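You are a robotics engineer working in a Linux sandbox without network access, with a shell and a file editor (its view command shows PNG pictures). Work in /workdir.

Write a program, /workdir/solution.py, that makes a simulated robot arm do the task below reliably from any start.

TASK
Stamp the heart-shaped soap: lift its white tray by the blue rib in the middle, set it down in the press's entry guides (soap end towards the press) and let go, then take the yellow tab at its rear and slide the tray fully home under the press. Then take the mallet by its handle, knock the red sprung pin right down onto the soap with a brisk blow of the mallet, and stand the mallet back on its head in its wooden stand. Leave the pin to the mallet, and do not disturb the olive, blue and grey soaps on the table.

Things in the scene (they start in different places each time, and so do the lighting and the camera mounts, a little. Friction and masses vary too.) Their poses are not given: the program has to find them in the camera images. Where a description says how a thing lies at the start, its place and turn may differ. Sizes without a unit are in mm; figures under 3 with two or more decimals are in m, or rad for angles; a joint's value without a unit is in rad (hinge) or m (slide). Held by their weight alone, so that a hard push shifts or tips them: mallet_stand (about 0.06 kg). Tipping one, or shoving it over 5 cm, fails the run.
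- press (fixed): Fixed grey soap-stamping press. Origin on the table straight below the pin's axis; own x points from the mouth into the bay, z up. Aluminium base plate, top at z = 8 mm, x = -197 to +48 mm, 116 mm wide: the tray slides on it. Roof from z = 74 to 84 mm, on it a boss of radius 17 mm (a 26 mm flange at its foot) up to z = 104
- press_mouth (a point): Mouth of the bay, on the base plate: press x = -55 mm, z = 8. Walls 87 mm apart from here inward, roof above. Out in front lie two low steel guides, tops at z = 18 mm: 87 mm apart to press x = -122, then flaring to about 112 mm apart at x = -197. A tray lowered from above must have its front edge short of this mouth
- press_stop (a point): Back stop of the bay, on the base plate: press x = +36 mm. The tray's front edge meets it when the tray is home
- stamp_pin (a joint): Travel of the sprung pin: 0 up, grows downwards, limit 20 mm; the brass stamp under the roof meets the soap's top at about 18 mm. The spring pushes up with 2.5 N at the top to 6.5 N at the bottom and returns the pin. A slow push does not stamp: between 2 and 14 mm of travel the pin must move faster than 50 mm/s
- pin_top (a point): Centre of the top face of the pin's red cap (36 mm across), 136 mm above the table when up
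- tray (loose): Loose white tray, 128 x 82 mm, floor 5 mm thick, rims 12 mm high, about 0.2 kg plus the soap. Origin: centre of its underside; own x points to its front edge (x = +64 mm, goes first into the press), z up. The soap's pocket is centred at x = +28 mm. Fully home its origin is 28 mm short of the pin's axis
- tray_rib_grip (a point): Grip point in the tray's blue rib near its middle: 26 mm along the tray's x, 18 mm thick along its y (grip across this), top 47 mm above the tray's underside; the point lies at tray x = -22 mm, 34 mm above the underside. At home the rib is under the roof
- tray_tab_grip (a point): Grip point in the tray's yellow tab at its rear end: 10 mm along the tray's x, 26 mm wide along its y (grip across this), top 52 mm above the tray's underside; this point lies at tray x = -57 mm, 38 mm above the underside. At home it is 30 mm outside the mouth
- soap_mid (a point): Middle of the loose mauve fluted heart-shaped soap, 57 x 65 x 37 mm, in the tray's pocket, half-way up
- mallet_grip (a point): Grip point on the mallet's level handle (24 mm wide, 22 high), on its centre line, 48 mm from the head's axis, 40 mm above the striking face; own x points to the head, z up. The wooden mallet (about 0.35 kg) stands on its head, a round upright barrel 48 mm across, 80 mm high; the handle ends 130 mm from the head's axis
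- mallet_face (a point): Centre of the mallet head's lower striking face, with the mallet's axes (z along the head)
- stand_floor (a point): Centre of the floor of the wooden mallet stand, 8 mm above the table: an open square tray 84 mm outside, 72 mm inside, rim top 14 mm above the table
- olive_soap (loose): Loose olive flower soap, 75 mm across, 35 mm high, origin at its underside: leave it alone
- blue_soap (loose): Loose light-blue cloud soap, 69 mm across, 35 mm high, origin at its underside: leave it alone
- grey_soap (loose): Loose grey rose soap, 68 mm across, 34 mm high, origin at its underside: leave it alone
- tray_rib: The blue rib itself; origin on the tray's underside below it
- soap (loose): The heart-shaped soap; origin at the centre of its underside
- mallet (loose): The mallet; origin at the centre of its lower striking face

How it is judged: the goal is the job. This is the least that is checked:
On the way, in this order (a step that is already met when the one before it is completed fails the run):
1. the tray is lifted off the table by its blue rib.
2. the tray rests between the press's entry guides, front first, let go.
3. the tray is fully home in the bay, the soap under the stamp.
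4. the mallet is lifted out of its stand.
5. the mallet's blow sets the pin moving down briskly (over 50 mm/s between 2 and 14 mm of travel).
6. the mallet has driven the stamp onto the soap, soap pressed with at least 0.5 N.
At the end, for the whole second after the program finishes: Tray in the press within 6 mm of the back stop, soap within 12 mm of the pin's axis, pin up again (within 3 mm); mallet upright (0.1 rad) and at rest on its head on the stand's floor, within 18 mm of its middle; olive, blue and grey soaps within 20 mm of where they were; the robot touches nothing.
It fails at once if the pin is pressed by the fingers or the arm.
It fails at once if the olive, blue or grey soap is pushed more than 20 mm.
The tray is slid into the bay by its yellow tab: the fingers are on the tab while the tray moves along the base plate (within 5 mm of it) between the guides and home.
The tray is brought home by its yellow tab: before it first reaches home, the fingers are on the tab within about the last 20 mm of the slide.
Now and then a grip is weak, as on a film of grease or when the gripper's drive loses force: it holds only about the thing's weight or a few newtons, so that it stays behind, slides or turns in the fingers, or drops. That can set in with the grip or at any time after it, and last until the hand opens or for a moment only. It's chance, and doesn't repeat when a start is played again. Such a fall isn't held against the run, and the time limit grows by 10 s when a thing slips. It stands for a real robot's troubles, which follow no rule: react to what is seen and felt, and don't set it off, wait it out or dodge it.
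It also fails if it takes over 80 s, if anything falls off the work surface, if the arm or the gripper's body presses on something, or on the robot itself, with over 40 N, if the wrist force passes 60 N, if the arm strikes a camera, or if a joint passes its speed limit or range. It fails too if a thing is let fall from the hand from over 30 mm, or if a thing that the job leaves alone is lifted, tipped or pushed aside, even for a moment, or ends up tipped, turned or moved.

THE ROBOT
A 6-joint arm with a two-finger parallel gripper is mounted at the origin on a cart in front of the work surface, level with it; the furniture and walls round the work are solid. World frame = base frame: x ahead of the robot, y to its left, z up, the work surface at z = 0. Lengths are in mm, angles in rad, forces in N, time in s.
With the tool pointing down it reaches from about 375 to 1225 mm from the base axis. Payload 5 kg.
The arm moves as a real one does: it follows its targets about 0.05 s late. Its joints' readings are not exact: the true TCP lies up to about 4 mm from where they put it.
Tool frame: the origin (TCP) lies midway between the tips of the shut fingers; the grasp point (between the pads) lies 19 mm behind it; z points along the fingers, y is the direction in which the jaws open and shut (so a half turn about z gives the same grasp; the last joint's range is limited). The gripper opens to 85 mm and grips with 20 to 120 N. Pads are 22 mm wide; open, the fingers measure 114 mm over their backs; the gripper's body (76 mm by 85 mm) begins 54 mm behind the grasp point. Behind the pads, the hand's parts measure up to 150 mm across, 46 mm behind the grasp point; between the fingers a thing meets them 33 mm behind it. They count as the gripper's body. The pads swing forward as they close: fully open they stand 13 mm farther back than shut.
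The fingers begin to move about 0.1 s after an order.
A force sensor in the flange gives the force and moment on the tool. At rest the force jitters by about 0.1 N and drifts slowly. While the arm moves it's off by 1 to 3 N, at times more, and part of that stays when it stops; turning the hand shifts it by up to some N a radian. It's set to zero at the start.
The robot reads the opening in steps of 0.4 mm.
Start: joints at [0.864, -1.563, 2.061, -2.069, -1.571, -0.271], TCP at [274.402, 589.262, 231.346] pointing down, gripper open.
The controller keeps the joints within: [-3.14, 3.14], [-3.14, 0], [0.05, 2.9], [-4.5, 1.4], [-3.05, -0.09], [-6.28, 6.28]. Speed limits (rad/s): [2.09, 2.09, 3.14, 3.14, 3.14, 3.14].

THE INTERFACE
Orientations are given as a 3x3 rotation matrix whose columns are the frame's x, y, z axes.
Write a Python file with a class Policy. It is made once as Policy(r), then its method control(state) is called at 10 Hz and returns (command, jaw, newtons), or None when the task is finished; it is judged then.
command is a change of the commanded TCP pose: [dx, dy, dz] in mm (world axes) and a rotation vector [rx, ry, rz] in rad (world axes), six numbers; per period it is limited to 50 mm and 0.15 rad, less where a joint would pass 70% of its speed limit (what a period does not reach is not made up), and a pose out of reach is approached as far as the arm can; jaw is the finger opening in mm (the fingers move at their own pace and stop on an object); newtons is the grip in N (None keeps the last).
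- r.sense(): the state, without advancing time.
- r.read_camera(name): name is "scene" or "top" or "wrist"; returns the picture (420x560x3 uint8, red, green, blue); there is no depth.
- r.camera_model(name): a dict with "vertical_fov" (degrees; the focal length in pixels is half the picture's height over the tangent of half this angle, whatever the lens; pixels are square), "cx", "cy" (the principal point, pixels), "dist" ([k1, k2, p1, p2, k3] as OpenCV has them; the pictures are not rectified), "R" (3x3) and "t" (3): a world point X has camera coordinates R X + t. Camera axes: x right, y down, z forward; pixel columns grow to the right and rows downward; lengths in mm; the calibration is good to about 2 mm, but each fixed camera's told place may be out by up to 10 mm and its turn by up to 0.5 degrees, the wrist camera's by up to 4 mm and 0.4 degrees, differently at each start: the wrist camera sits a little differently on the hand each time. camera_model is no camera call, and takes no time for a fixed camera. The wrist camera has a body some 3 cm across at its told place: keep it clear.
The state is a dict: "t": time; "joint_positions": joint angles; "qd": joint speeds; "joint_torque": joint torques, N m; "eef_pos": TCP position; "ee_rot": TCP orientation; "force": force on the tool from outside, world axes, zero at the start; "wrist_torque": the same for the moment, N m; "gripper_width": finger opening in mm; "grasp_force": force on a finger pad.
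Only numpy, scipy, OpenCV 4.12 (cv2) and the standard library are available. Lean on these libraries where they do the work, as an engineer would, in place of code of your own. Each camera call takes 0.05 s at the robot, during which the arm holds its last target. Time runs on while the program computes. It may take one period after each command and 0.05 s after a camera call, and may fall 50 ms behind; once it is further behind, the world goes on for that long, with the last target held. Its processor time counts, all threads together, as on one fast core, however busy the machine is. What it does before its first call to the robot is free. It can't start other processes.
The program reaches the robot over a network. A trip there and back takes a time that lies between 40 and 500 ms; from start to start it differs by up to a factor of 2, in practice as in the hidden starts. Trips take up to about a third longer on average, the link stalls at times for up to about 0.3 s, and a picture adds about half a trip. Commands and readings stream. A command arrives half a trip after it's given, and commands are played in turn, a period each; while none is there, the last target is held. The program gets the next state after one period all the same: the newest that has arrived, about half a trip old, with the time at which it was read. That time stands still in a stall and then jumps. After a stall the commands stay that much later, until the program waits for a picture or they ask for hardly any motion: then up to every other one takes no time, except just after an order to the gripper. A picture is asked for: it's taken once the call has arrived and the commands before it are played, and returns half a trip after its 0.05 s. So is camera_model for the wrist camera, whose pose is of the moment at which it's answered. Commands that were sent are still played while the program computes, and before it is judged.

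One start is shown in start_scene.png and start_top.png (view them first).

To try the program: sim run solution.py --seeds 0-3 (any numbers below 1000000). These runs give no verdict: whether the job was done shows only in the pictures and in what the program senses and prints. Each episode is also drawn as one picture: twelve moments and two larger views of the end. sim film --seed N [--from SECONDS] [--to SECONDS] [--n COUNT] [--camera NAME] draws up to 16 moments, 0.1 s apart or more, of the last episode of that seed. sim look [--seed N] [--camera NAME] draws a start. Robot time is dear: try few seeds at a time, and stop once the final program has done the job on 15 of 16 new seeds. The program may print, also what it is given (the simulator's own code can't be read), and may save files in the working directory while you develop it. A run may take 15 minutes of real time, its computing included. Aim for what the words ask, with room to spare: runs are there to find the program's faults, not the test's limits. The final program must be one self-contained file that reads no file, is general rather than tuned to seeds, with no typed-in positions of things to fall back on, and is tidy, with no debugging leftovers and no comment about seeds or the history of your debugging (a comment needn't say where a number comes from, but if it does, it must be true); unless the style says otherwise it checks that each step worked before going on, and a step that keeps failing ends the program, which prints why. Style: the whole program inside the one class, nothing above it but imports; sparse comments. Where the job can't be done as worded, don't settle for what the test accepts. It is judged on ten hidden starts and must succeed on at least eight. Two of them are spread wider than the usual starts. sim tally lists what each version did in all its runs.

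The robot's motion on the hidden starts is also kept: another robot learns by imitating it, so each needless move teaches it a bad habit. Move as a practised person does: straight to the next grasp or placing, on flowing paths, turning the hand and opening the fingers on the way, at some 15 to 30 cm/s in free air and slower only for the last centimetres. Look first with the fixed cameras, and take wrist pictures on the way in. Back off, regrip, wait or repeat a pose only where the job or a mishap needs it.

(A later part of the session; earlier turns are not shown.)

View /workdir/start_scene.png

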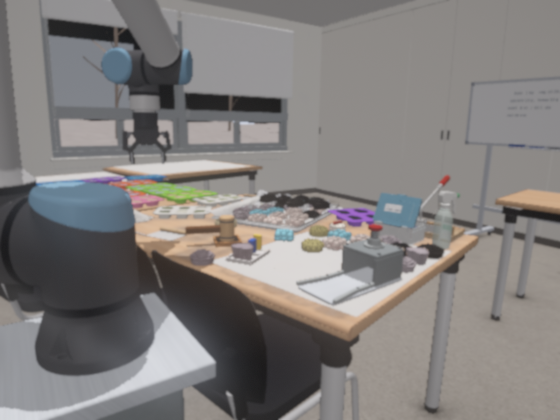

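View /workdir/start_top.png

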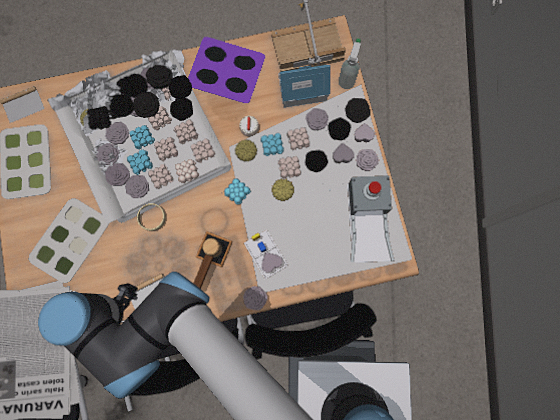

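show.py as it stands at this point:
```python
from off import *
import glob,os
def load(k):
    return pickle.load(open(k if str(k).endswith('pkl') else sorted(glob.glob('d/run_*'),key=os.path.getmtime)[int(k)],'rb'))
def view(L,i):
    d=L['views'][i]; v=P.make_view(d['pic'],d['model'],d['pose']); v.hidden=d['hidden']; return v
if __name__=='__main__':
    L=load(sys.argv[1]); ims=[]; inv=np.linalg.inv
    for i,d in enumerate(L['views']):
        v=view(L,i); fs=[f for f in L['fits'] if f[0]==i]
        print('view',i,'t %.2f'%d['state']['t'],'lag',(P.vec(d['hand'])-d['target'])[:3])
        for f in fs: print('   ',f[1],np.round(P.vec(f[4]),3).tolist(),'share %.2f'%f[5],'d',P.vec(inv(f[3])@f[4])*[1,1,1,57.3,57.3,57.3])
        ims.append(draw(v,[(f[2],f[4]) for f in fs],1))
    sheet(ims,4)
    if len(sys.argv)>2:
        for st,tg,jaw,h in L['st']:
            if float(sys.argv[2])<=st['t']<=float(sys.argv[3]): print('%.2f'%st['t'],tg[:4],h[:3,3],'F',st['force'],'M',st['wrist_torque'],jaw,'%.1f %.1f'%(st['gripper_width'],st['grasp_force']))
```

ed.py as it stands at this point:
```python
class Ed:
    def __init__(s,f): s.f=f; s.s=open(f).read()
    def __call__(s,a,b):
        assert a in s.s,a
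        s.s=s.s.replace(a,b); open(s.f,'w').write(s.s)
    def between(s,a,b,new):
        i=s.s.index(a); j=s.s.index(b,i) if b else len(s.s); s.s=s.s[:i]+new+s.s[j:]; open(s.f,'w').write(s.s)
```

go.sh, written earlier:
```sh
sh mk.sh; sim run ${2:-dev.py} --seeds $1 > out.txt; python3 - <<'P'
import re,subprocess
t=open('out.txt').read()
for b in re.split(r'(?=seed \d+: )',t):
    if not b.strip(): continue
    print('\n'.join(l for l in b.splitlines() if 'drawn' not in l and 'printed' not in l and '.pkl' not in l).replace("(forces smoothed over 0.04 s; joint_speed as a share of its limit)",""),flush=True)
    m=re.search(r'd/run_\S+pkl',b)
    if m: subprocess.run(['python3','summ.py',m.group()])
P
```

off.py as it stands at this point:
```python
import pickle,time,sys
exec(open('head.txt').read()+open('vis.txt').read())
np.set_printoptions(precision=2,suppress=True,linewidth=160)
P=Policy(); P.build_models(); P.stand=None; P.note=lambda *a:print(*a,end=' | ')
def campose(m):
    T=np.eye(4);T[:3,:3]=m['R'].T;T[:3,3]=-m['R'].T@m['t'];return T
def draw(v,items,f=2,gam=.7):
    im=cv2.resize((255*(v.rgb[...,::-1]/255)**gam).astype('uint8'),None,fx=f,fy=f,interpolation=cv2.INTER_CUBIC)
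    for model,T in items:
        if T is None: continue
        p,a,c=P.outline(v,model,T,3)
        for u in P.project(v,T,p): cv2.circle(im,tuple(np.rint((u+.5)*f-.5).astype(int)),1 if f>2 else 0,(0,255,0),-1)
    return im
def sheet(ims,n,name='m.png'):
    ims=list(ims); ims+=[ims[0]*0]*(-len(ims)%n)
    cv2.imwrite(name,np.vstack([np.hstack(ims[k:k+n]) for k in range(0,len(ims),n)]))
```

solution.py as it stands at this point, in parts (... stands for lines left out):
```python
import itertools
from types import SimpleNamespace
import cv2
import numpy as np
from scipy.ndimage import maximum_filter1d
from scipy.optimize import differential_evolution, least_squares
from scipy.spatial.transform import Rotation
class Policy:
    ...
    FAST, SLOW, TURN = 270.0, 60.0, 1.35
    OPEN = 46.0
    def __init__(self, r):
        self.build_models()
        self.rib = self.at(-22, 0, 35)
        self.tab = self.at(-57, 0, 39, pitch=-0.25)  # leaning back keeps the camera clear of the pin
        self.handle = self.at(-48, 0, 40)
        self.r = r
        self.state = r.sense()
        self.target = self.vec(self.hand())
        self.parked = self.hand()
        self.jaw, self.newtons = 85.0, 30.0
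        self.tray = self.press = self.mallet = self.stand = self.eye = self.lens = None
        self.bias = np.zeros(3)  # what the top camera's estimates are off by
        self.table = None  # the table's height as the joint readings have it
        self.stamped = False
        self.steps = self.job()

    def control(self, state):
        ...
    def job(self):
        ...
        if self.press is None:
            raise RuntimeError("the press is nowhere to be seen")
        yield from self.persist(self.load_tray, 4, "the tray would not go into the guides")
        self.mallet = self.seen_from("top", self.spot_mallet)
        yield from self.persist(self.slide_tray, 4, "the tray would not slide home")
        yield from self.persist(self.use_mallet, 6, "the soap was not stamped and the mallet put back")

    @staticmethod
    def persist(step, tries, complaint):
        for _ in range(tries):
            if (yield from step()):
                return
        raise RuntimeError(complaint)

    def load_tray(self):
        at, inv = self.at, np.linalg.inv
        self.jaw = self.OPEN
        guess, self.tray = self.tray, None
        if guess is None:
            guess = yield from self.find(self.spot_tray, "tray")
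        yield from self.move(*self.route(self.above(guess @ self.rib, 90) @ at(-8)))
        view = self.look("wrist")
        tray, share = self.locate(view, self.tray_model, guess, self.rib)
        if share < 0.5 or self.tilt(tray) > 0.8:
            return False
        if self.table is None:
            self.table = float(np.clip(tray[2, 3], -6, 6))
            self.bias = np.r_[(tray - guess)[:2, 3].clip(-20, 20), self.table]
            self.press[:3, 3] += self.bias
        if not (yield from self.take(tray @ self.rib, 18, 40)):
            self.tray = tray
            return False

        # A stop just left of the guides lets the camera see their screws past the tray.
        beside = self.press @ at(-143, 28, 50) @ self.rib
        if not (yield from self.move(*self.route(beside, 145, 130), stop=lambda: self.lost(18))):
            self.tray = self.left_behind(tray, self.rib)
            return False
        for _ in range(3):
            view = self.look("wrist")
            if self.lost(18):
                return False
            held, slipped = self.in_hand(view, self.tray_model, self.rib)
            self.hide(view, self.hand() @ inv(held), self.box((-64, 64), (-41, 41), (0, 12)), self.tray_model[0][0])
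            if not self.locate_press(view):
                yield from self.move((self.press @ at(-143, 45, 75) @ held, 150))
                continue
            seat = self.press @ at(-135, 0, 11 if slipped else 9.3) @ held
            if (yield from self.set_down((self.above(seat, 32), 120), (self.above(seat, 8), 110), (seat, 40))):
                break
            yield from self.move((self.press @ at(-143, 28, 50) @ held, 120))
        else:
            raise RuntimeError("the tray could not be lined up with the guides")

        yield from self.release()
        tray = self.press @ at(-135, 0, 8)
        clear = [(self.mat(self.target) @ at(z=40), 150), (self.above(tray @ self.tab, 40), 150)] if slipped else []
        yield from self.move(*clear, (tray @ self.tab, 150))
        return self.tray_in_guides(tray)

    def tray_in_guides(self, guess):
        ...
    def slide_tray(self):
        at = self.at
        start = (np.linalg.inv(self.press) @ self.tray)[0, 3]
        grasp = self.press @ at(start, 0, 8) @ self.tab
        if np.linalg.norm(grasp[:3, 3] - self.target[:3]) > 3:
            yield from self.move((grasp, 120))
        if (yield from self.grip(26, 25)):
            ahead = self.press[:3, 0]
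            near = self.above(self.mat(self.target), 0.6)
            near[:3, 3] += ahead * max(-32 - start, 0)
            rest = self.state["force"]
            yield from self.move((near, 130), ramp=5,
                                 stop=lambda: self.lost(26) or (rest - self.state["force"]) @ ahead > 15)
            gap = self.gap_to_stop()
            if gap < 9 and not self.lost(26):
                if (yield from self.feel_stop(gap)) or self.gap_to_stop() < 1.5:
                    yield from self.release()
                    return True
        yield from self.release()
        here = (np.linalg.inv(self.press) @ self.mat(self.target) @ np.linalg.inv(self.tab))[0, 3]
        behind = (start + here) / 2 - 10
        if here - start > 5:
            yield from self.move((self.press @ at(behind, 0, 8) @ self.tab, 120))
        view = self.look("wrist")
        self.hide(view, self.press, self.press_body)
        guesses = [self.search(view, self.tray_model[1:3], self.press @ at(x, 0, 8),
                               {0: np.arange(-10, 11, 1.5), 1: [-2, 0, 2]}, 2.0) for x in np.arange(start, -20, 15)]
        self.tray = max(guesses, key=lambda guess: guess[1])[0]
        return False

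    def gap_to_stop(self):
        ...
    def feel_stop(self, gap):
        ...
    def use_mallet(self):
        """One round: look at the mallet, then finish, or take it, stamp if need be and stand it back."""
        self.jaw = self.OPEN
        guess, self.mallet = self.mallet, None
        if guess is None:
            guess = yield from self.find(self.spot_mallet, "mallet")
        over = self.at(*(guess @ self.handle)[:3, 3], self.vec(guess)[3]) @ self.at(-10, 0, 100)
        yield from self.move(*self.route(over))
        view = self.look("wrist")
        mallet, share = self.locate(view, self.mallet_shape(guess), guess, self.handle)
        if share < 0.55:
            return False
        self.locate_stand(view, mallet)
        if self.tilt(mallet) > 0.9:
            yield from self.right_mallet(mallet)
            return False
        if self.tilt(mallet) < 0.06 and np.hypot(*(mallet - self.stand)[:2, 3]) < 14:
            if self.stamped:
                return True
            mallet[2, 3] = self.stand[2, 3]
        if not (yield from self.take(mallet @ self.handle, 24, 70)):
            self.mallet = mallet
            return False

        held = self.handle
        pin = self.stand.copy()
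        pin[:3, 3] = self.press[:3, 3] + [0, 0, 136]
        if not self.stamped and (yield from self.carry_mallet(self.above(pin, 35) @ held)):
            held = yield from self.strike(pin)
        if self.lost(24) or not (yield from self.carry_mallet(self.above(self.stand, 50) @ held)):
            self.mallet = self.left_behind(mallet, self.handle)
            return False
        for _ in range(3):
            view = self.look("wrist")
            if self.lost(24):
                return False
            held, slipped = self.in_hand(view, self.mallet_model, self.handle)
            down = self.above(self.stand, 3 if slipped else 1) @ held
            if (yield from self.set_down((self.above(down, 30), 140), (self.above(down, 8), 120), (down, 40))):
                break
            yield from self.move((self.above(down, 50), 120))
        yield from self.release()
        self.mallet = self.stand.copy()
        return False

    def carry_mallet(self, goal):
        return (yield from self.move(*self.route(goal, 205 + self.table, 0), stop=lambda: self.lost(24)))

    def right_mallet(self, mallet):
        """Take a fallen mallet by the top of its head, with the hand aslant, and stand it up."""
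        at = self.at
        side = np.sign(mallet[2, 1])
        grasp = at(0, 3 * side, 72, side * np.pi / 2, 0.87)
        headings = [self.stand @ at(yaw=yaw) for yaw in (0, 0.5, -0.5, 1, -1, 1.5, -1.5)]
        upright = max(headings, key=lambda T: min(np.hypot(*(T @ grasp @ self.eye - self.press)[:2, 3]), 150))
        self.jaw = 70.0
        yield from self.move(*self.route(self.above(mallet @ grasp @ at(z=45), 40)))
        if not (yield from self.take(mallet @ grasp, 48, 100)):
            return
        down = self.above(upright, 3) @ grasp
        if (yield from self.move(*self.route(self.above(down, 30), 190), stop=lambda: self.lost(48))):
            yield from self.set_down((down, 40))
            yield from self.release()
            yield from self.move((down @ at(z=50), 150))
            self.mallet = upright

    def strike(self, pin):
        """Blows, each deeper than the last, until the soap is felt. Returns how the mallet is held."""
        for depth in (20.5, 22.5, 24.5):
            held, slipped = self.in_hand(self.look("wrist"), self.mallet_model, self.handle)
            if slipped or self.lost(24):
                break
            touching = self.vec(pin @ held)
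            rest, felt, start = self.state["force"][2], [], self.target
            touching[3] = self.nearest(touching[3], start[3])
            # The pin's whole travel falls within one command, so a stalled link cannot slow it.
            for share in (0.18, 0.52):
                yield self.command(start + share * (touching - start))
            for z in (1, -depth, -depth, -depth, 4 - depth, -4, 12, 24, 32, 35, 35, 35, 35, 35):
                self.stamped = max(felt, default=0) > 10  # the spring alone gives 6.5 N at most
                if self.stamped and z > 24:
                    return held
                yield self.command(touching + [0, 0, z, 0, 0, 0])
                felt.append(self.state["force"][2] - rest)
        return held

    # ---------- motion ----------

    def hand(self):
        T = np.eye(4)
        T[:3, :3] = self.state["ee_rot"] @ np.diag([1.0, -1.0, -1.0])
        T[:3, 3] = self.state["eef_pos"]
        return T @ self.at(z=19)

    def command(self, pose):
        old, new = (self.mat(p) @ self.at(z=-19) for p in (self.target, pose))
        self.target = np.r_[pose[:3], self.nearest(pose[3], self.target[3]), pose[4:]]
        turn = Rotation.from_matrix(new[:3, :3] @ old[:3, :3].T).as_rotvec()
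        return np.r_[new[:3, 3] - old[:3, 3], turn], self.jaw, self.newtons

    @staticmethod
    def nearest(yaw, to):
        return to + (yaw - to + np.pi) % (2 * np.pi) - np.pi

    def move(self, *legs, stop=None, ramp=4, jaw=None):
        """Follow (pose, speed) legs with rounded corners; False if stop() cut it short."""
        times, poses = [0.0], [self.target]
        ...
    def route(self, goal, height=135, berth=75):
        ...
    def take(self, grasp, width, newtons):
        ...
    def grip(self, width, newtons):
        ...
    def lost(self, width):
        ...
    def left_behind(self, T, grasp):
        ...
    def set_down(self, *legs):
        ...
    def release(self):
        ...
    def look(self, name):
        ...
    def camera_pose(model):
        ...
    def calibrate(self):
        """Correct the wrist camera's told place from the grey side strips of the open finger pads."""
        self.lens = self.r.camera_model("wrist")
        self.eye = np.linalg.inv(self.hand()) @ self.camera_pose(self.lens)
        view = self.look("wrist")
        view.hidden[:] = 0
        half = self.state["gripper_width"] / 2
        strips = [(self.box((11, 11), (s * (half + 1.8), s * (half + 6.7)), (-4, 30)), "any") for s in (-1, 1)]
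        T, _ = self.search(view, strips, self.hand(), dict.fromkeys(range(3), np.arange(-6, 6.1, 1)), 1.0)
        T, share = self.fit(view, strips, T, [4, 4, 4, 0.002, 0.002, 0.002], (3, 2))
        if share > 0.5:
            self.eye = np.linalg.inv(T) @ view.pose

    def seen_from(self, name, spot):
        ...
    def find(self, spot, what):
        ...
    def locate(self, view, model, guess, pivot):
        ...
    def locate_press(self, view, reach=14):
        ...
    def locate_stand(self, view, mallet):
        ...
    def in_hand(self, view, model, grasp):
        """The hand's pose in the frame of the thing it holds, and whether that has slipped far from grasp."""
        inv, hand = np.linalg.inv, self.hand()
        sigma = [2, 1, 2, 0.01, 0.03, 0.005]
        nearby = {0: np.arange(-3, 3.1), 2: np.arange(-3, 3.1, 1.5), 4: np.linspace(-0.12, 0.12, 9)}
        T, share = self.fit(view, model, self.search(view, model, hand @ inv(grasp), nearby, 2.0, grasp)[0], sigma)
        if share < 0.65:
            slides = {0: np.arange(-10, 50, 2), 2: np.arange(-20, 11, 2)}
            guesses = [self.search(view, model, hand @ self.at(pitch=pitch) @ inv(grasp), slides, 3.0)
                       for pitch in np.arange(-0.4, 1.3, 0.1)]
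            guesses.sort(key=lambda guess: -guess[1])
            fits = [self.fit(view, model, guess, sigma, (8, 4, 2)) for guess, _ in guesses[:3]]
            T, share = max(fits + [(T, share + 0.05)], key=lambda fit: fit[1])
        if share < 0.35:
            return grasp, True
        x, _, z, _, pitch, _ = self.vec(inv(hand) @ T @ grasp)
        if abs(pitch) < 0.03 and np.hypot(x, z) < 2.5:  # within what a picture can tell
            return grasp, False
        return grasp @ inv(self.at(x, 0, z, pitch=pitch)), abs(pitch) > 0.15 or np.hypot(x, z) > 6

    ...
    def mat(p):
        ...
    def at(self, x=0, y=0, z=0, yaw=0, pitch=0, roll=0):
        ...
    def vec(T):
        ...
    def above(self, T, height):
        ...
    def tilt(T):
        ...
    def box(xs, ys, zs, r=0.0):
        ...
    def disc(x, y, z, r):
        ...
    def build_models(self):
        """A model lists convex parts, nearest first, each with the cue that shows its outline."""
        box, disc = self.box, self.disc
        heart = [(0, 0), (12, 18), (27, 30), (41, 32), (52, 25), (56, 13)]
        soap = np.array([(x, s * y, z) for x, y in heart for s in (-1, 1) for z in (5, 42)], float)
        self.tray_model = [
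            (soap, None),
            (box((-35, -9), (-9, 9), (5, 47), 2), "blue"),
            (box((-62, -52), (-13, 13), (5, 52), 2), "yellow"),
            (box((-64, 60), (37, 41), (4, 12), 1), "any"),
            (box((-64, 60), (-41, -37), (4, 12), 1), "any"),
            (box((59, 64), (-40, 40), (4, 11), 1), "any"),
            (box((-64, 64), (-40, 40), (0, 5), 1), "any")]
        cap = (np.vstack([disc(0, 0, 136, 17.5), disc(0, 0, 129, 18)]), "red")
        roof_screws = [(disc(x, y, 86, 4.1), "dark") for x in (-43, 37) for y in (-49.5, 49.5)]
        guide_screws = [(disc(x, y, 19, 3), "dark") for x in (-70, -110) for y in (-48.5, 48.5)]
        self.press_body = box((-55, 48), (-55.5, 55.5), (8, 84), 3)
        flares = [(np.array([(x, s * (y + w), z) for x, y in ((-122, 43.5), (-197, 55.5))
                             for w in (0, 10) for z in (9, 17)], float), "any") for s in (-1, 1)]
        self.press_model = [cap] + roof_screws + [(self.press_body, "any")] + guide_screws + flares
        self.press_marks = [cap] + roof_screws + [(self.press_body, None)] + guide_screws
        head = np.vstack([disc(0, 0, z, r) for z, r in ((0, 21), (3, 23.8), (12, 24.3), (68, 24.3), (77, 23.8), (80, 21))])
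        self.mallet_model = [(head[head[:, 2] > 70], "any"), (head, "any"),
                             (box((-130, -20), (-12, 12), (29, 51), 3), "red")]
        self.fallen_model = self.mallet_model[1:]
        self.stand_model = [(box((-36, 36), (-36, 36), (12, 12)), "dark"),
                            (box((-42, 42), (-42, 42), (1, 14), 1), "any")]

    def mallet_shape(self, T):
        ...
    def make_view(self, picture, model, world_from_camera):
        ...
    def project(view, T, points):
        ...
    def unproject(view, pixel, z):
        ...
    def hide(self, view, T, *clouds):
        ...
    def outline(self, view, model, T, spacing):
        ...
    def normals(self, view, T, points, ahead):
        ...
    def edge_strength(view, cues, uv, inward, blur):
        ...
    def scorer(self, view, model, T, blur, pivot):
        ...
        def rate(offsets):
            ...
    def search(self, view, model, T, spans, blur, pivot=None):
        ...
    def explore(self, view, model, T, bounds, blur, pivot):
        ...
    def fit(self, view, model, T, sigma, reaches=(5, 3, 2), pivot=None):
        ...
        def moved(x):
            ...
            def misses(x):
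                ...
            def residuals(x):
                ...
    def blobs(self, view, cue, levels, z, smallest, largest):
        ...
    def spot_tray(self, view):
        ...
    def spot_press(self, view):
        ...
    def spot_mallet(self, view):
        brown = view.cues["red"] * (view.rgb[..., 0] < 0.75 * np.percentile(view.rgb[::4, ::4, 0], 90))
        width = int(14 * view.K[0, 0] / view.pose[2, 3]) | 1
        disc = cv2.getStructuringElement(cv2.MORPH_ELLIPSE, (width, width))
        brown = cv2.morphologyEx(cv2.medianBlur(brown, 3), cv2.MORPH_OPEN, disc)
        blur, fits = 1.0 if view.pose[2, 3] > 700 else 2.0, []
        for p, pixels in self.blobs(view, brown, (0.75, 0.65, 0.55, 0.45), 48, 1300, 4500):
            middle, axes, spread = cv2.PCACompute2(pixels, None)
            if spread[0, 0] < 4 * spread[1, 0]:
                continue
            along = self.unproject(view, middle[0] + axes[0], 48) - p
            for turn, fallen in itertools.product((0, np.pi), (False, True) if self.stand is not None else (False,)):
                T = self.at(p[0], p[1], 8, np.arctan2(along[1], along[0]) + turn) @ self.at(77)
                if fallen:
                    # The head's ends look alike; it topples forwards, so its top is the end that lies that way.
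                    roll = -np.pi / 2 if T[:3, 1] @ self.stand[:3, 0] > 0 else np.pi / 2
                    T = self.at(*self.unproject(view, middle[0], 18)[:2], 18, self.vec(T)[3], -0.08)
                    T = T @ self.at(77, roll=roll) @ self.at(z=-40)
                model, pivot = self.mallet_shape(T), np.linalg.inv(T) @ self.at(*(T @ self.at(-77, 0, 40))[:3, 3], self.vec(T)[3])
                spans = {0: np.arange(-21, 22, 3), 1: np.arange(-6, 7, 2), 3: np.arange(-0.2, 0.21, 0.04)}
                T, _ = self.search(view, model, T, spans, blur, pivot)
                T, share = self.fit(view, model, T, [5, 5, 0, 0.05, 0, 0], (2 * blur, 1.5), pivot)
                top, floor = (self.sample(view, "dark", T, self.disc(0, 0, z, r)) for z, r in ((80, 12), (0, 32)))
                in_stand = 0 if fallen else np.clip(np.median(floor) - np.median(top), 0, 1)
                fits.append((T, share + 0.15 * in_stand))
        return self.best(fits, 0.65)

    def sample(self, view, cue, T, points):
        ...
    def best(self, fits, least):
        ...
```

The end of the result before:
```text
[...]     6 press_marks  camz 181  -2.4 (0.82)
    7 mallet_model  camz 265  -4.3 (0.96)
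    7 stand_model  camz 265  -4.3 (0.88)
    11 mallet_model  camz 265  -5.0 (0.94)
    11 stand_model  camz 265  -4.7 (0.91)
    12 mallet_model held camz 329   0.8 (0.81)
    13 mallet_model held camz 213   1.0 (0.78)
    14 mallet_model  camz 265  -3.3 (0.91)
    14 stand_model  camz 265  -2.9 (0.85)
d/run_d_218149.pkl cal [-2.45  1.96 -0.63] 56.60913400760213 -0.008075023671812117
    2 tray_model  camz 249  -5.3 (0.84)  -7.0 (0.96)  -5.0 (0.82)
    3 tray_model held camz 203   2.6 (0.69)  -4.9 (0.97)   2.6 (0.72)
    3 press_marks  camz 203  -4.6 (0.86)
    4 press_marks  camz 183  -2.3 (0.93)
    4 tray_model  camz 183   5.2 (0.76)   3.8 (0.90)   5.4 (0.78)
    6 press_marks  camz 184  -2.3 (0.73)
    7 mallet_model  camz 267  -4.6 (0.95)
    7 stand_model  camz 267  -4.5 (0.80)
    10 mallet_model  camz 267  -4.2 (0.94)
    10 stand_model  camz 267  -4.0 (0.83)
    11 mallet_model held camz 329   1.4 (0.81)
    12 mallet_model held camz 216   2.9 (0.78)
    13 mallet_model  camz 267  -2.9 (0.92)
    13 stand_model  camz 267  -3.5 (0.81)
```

```bash
cd /workdir; cat > t5.py <<'E'
from show import *
inv=np.linalg.inv
ims=[]
for k,i in (('d/run_d_218149.pkl',3),('d/run_c_9044.pkl',3)):
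    L=load(k); v=view(L,i); v.hidden=v.hidden*0; d=L['views'][i]
    T,s=P.fit(v,P.tray_model,d['hand']@P.at(22,0,-34),[1,1,.01,.01,0.0001,0.0001]); print(s)
    ims.append(draw(v,[(P.tray_model,T)],4)[200:1680,500:1550])
sheet(ims,2)
E
python3 t5.py
```

View /workdir/m.png

```text
0.5804347826086956
0.7890295358649789
```

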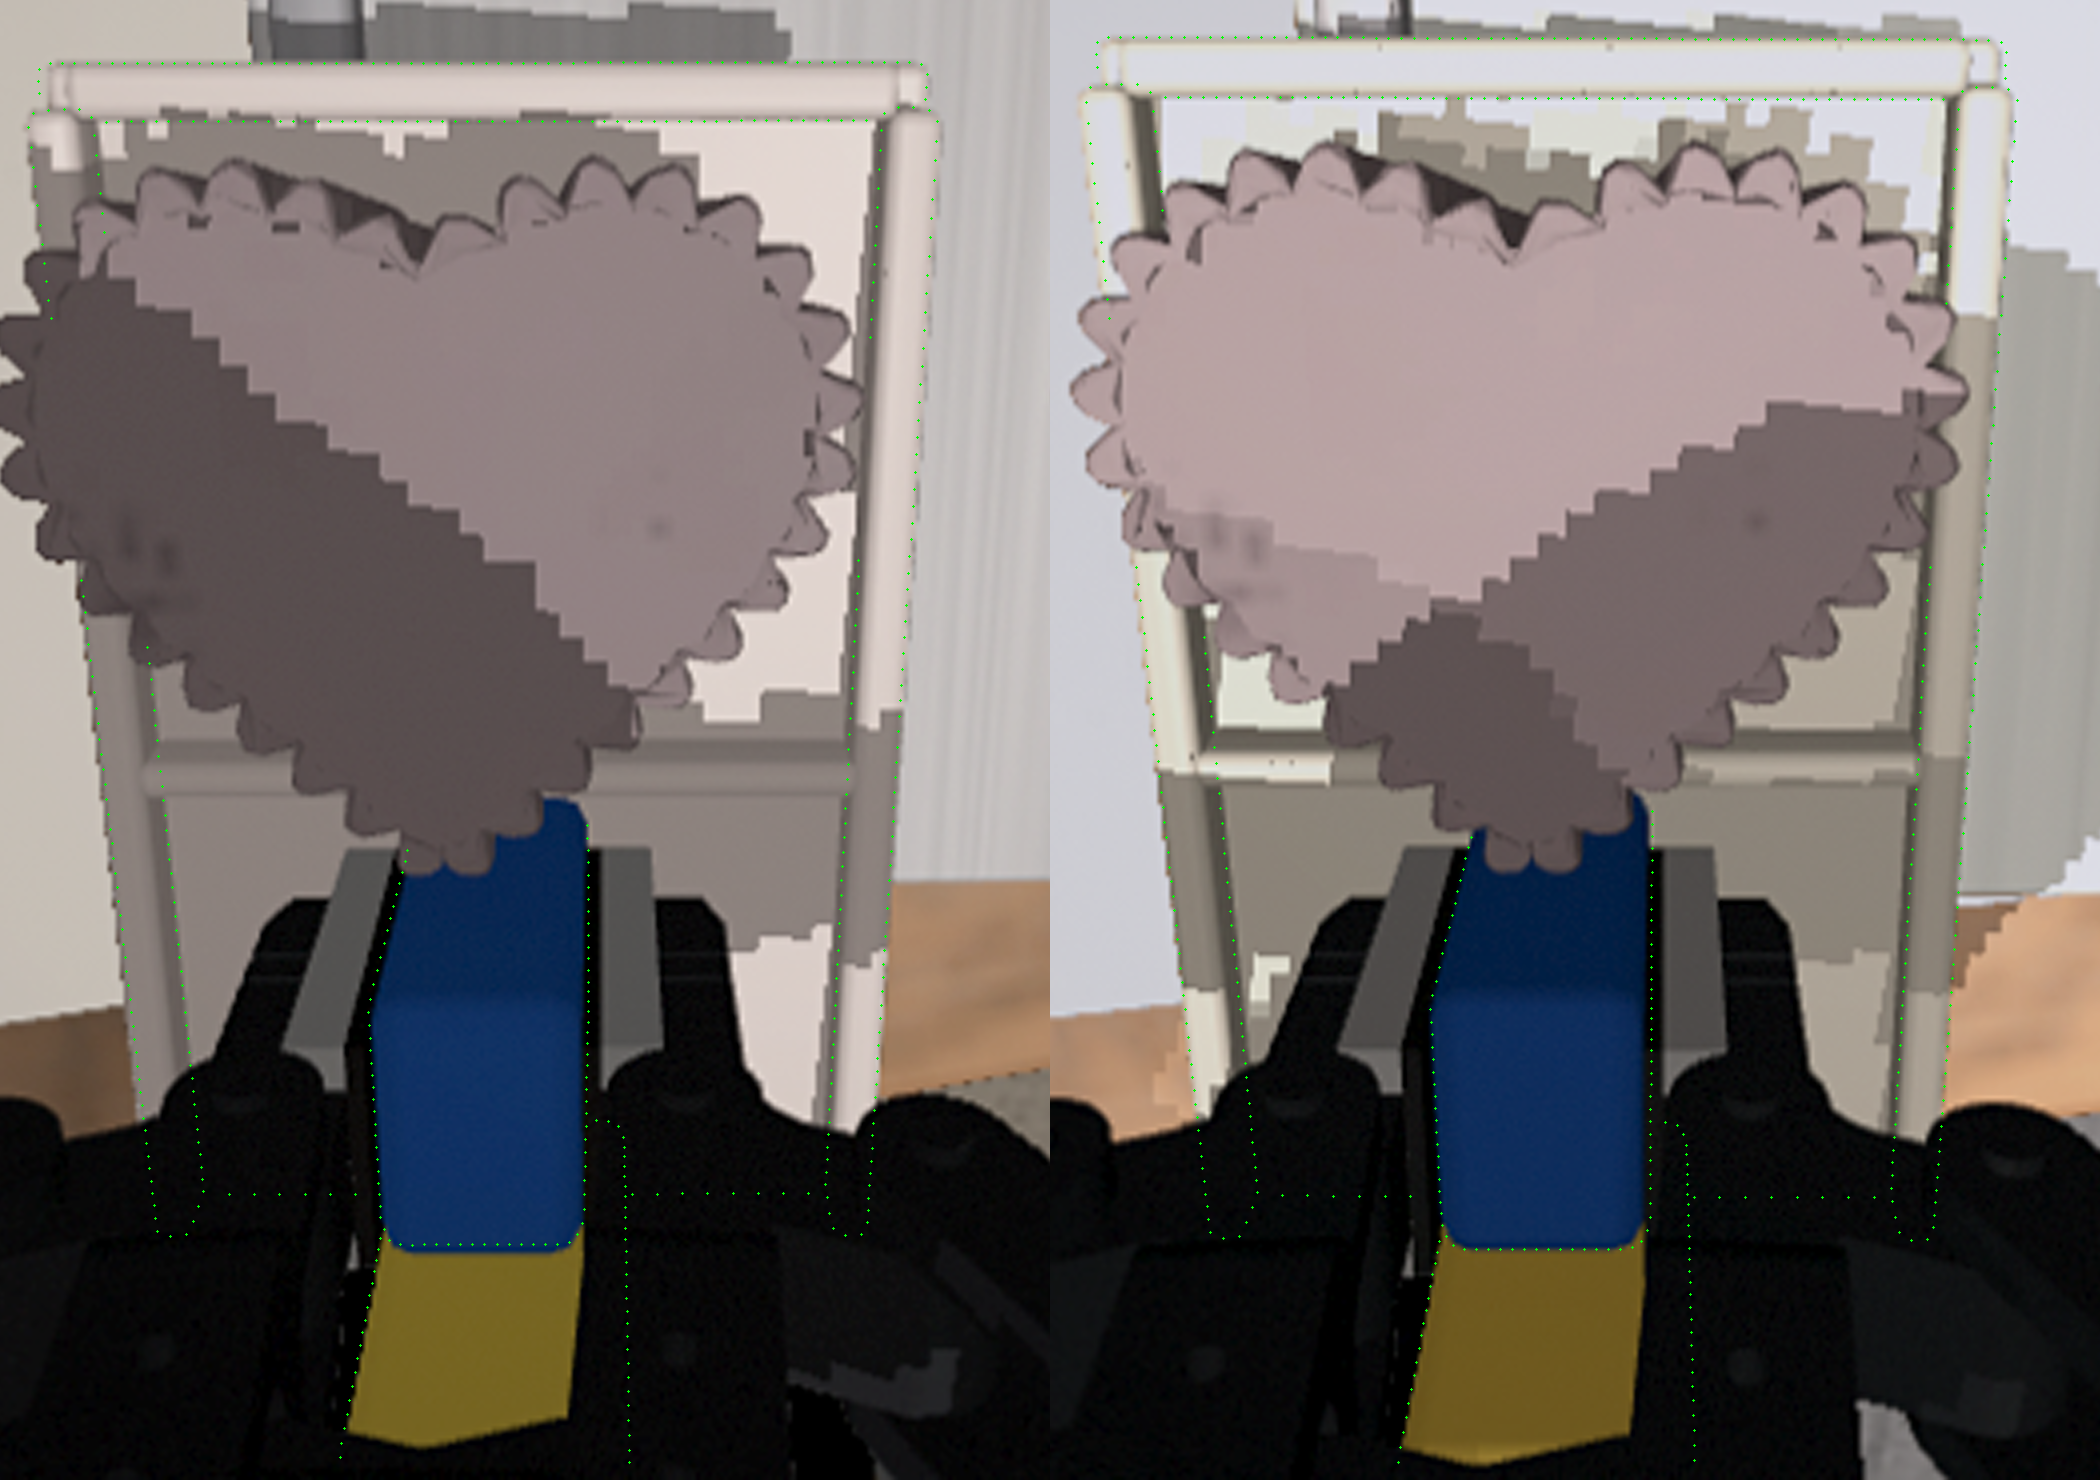

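```bash
cd /workdir; python3 - <<'E'
from ed import Ed
R=Ed('devtail.txt')
R.between('        if out is None or','        return out\ndef','''        if out is None or s.nv != s.L.get("saved"):
            s.tag = "d/run_%s_%d.pkl" % (open("d/tag").read().strip(), int(s.L["views"][0]["pic"].sum()) % 10**6)
            if "saved" not in s.L: print(s.tag)
            s.L["saved"] = s.nv; s.L["eye"] = s.eye
            pickle.dump(s.L, open(s.tag, "wb"))
''')
R("right_mallet","right_mallet shift_mallet")
R=Ed('vis.txt')
R("box((59, 64), (-40, 40), (4, 11), 1)","box((59.6, 64), (-39.4, 39.4), (4, 11), 1)")
R("(-64, 64), (-40, 40), (0, 5)","(-64, 63), (-39, 39), (0, 5)")
R("""                    # The head's ends look alike; it topples forwards, so its top is the end that lies that way.
                    roll = -np.pi / 2 if T[:3, 1] @ self.stand[:3, 0] > 0 else np.pi / 2
""","""                    # The head's ends look alike: its top is taken to be the end that lies the way it would topple.
                    roll = -np.pi / 2 if T[:3, 1] @ self.topple > 0 else np.pi / 2
""")
R("(False, True) if self.stand is not None else (False,)","(False,) if self.topple is None else (False, True)")
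R=Ed('off.py'); R("P.stand=None","P.topple=None")
R=Ed('act.txt')
R("self.stand = self.eye = self.lens = None","self.stand = self.eye = self.lens = None\n        self.vacant = self.topple = None")
R("self.box((11, 11), (s * (half + 1.8), s * (half + 6.7)), (-4, 30))","self.box((9, 9), (s * (half + 1.8), s * (half + 6.7)), (-1.7, 32.3))")
R('''    @staticmethod
    def camera_pose''','''    def glance(self):
        """A wrist picture, once the arm has caught up with its target."""
        yield self.command(self.target)
        return self.look("wrist")

    @staticmethod
    def camera_pose''')
s=R.s; i=s.index("    # ---------- motion")
head=s[:i].replace('view = self.look("wrist")','view = yield from self.glance()').replace('self.in_hand(self.look("wrist"),','self.in_hand((yield from self.glance()),')
head=head.replace("return self.tray_in_guides(tray)","return (yield from self.tray_in_guides(tray))").replace("gap = self.gap_to_stop()","gap = yield from self.gap_to_stop()").replace("or self.gap_to_stop() <","or (yield from self.gap_to_stop()) <")
R(s[:i],head)
R("            self.press[:3, 3] += self.bias\n","            self.press[:3, 3] += self.bias\n            self.vacant = tray\n")
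R("""        if abs(pitch) < 0.03 and np.hypot(x, z) < 2.5:  # within what a picture can tell
            return grasp, False
        return grasp @ inv(self.at(x, 0, z, pitch=pitch)),""","""        if abs(pitch) < 0.05 and np.hypot(x, z) < 4:  # within what a picture can tell
            return grasp, False
        return grasp @ inv(self.at(x, 0, min(z, 0), pitch=pitch)),""")
R.between("    def carry_mallet","    def strike(",'''    def carry_mallet(self, goal):
        way = (goal[:3, 3] - self.target[:3]) * [1, 1, 0]
        self.topple = self.stand[:3, 0] + way / max(np.linalg.norm(way), 50)
        return (yield from self.move(*self.route(goal, 205 + self.table, 0), stop=lambda: self.lost(24)))

    def right_mallet(self, mallet):
        """Take a fallen mallet by the top of its head, with the hand aslant, and stand it up."""
        at = self.at
        side = np.sign(mallet[2, 1])
        grasp = at(0, 3 * side, 72, side * np.pi / 2, 0.87)
        if self.hits_press(mallet @ grasp):
            yield from self.shift_mallet(mallet, side, grasp)
            return
        headings = [self.stand @ at(yaw=yaw) for yaw in (0, 0.5, -0.5, 1, -1, 1.5, -1.5)]
        upright = min(headings, key=lambda T: self.hits_press(T @ grasp))
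        self.jaw = 70.0
        yield from self.move(*self.route(self.above(mallet @ grasp @ at(z=45), 40)))
        if not (yield from self.take(mallet @ grasp, 48, 60)):
            self.mallet = mallet
            return
        down = self.above(upright, 5) @ grasp
        if (yield from self.move(*self.route(self.above(down, 25), 190), stop=lambda: self.lost(48))):
            yield from self.set_down((down, 30))
            yield from self.release()
            yield from self.move((down @ at(z=50), 150))
            self.mallet = upright

    def shift_mallet(self, mallet, side, slanted):
        """Carry a mallet that fell beside the press by its handle to where the tray was."""
        at = self.at
        lying = at(z=24.3, pitch=-0.08, roll=side * np.pi / 2) @ at(z=-40)
        handle = at(-60, 8 * side, 40, roll=-side * np.pi / 2)
        places = [self.vacant @ at(yaw=yaw) @ at(50) @ lying for yaw in (0, np.pi)]
        place = min(places, key=lambda T: (self.hits_press(T @ slanted), -T[0, 0]))
        if self.hits_press(mallet @ handle):
            raise RuntimeError("the mallet has fallen where the hand cannot get at it")
        if (yield from self.take(mallet @ handle, 22, 70)):
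            down = self.above(place, 4) @ handle
            if (yield from self.move(*self.route(self.above(down, 20), 150, 110), stop=lambda: self.lost(22))):
                yield from self.set_down((down, 40))
                yield from self.release()
                self.mallet = place

    def hits_press(self, hand):
        parts = (((-12, 12), (-45, 45), (-19, 40)), ((-38, 38), (-65, 65), (46, 200)), ((68, 100), (-25, 10), (105, 140)))
        cloud = np.array([p + (1,) for part in parts for p in itertools.product(*[np.linspace(*a, 7) for a in part])])
        x, y, z, _ = np.linalg.inv(self.press) @ hand @ cloud.T
        body = (x > -95) & (x < 53) & (abs(y) < 61) & (z < 90)
        plate = (x > -202) & (x < 53) & (abs(y) < 66) & (z < 20)
        return bool(np.any(body | plate | ((np.hypot(x, y) < 28) & (z < 143))))

''')
E
echo e > d/tag
echo "[(40,1.3,19,0.6)]" > d/fault; sh go.sh 12 faulty.py;  python3 show.py -1 >/dev/null; cp m.png m2.png
echo "[(40,0.8,18.15,9)]" > d/fault; sh go.sh 13 faulty.py;  python3 show.py -1 >/dev/null
```

View /workdir/m2.png

```text
seed 12: ran (32.36 s, 1.15 s of it while the program computed)
  peaks : {'wrist_N': 23.82, 'joint_speed': 0.3}
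    plan (40, 1.3, 19, 0.6)
1 run
== d/run_e_337605.pkl T 30.725
 cal [ 3.44 -0.21  1.21] 0.97
  4.1:take=True 6.3:load_tray=False 6.5:find=False 9.0:take=True 10.7:in_hand=(False, [0.0, 0.0, 0.0]) 10.7:locate_press=True 11.7:set_down=True 12.8:locate_press=True 12.8:load_tray=True 15.0:locate_press=True 15.0:gap_to_stop=12.69 16.3:slide_tray=False 18.3:locate_press=True 18.3:gap_to_stop=4.95 19.6:feel_stop=True 19.9:slide_tray=True 23.2:take=True 25.3:carry_mallet=True 25.6:in_hand=(False, [0.0, 0.0, 0.0]) 26.7:strike=True 28.6:carry_mallet=True 28.8:in_hand=(False, [-0.81, 0.0, -0.09]) 29.6:set_down=True 29.8:use_mallet=False 30.9:use_mallet=True
  0:tel 0.85 0:pel 0.85 1:?? 0.97 2:tel 0.84 3:tel 0.79 4:tel 0.71 5:tel 0.70 5:pel 0.84 5:pks 1.00 6:pel 0.65 6:pks 0.88 6:tel 0.74 7:mel 0.75 7:mel 0.86 8:pel 0.67 8:pks 0.66 8:?? 0.82 10:pel 0.53 10:pks 0.59 10:?? 0.64 11:mel 0.90 11:sel 0.83 12:mel 0.86 13:mel 0.75 14:mel 0.95 14:sel 0.80
  press [[0.3, 0.3, 0.1], [0.3, 0.6, -0.1], [0.7, 0.8, -0.1], [-0.1, 0.0, -0.0], [-0.0, -0.0, -0.0]]
  z [('t', -1.4), ('t', -2.3), ('p', -1.4), ('p', -1.4), ('t', 6.3), ('p', -1.4), ('p', -1.4), ('m', 6.8), ('m', 6.4)]
   set_down dFz [ 0  0 -1  0  0 -1 -2 -2 -1  0  3  2  1] dFx max 2
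   feel_stop dFz [0 1 1 1 0 1 1 2 3 7 7 1 1 2 2] dFx max 10
   strike dFz [ 0  0  0  0 34 20 14  1  0  0  1 -1 -1 -1] dFx max 5
   set_down dFz [ 0  0  1  3  1  0 -1  0  0 -1  0  3  3  2  1] dFx max 1
  grip . . . . . . . . . . . . . . 0 0 39 38 39 39 39 39 39 39 39 0 0 . . . . . . . . . 0 0 38 39 39 39 39 39 39 39 39 39 39 39 . . . . . 0 0 24 4 26 25 25 25 . . . . . . . . . . 0 0 25 25 24 24 24 24 24 24 24 25 . . . . . . . . . . . . . . 0 0 68 68 68 68 68 68 68 68 68 68 68 68 68 68 74 71 71 71 71 71 71 71 71 71 71 71 71 71 71 71 . . . . . .
seed 13: ran (30.43 s, 0.97 s of it while the program computed)
  peaks : {'wrist_N': 29.48, 'joint_speed': 0.35}
    plan (40, 0.8, 18.15, 9)
1 run
== d/run_e_9139.pkl T 28.7167
 cal [ 1.99 -2.48  0.66] 0.94
  4.2:take=True 4.7:load_tray=False 6.6:take=True 9.5:in_hand=(False, [-1.82, -3.78, 0.1]) 9.5:locate_press=True 10.4:set_down=True 11.5:locate_press=True 11.5:load_tray=True 13.8:locate_press=True 13.8:gap_to_stop=2.65 15.2:feel_stop=True 15.3:slide_tray=True 19.6:take=True 22.2:carry_mallet=True 22.7:in_hand=(False, [0.0, 0.0, 0.0]) 23.7:strike=True 26.4:carry_mallet=True 26.7:in_hand=(False, [0.0, 0.0, 0.0]) 27.5:set_down=True 27.8:use_mallet=False 29.0:use_mallet=True
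  0:tel 0.70 0:pel 0.84 1:?? 0.94 2:tel 0.80 3:tel 0.88 4:tel 0.69 4:pel 0.90 4:pks 0.97 5:pel 0.68 5:pks 0.96 5:tel 0.76 6:mel 0.57 6:mel 0.84 7:pel 0.82 7:pks 0.76 7:?? 0.66 8:mel 0.97 8:sel 0.73 9:mel 0.85 10:mel 0.91 11:mel 0.95 11:sel 0.78
  press [[1.1, 0.4, 0.1], [1.0, 0.5, 0.0], [1.2, 0.6, 0.1], [0.0, 0.0, -0.0]]
  z [('t', -0.3), ('t', 0.3), ('p', -0.3), ('p', -0.3), ('t', 7.0), ('p', -0.3), ('m', 6.7), ('m', 6.8)]
   set_down dFz [ 0  1  1  1  1 -1  0  0  0  4  3  3  3  3] dFx max 2
   feel_stop dFz [ 0  0  0  0 -1 -1 -1  0  0  4  8  0  2  2  2] dFx max 11
   strike dFz [ 0 -3 -2 -2 -1  5 43  3  0 -1 -1 -1 -4 -2] dFx max 12
   set_down dFz [ 0  0  0  0  4 -1  0  0 -1 -1  0  4  3  2] dFx max 1
  grip . . . . . . . . . . . . . . . 0 0 39 8 . . . . . . . 0 0 39 39 39 39 39 43 43 43 43 43 43 43 43 43 43 43 43 . . . . . 0 0 25 24 24 24 24 24 24 24 24 24 24 24 25 . . . . . . . . . . . . . . . . . . 0 0 68 68 68 68 68 68 68 68 68 68 68 68 68 68 68 68 69 75 69 69 69 69 69 69 69 69 69 69 69 69 69 69 69 69 69 69 . . . . . . .
```

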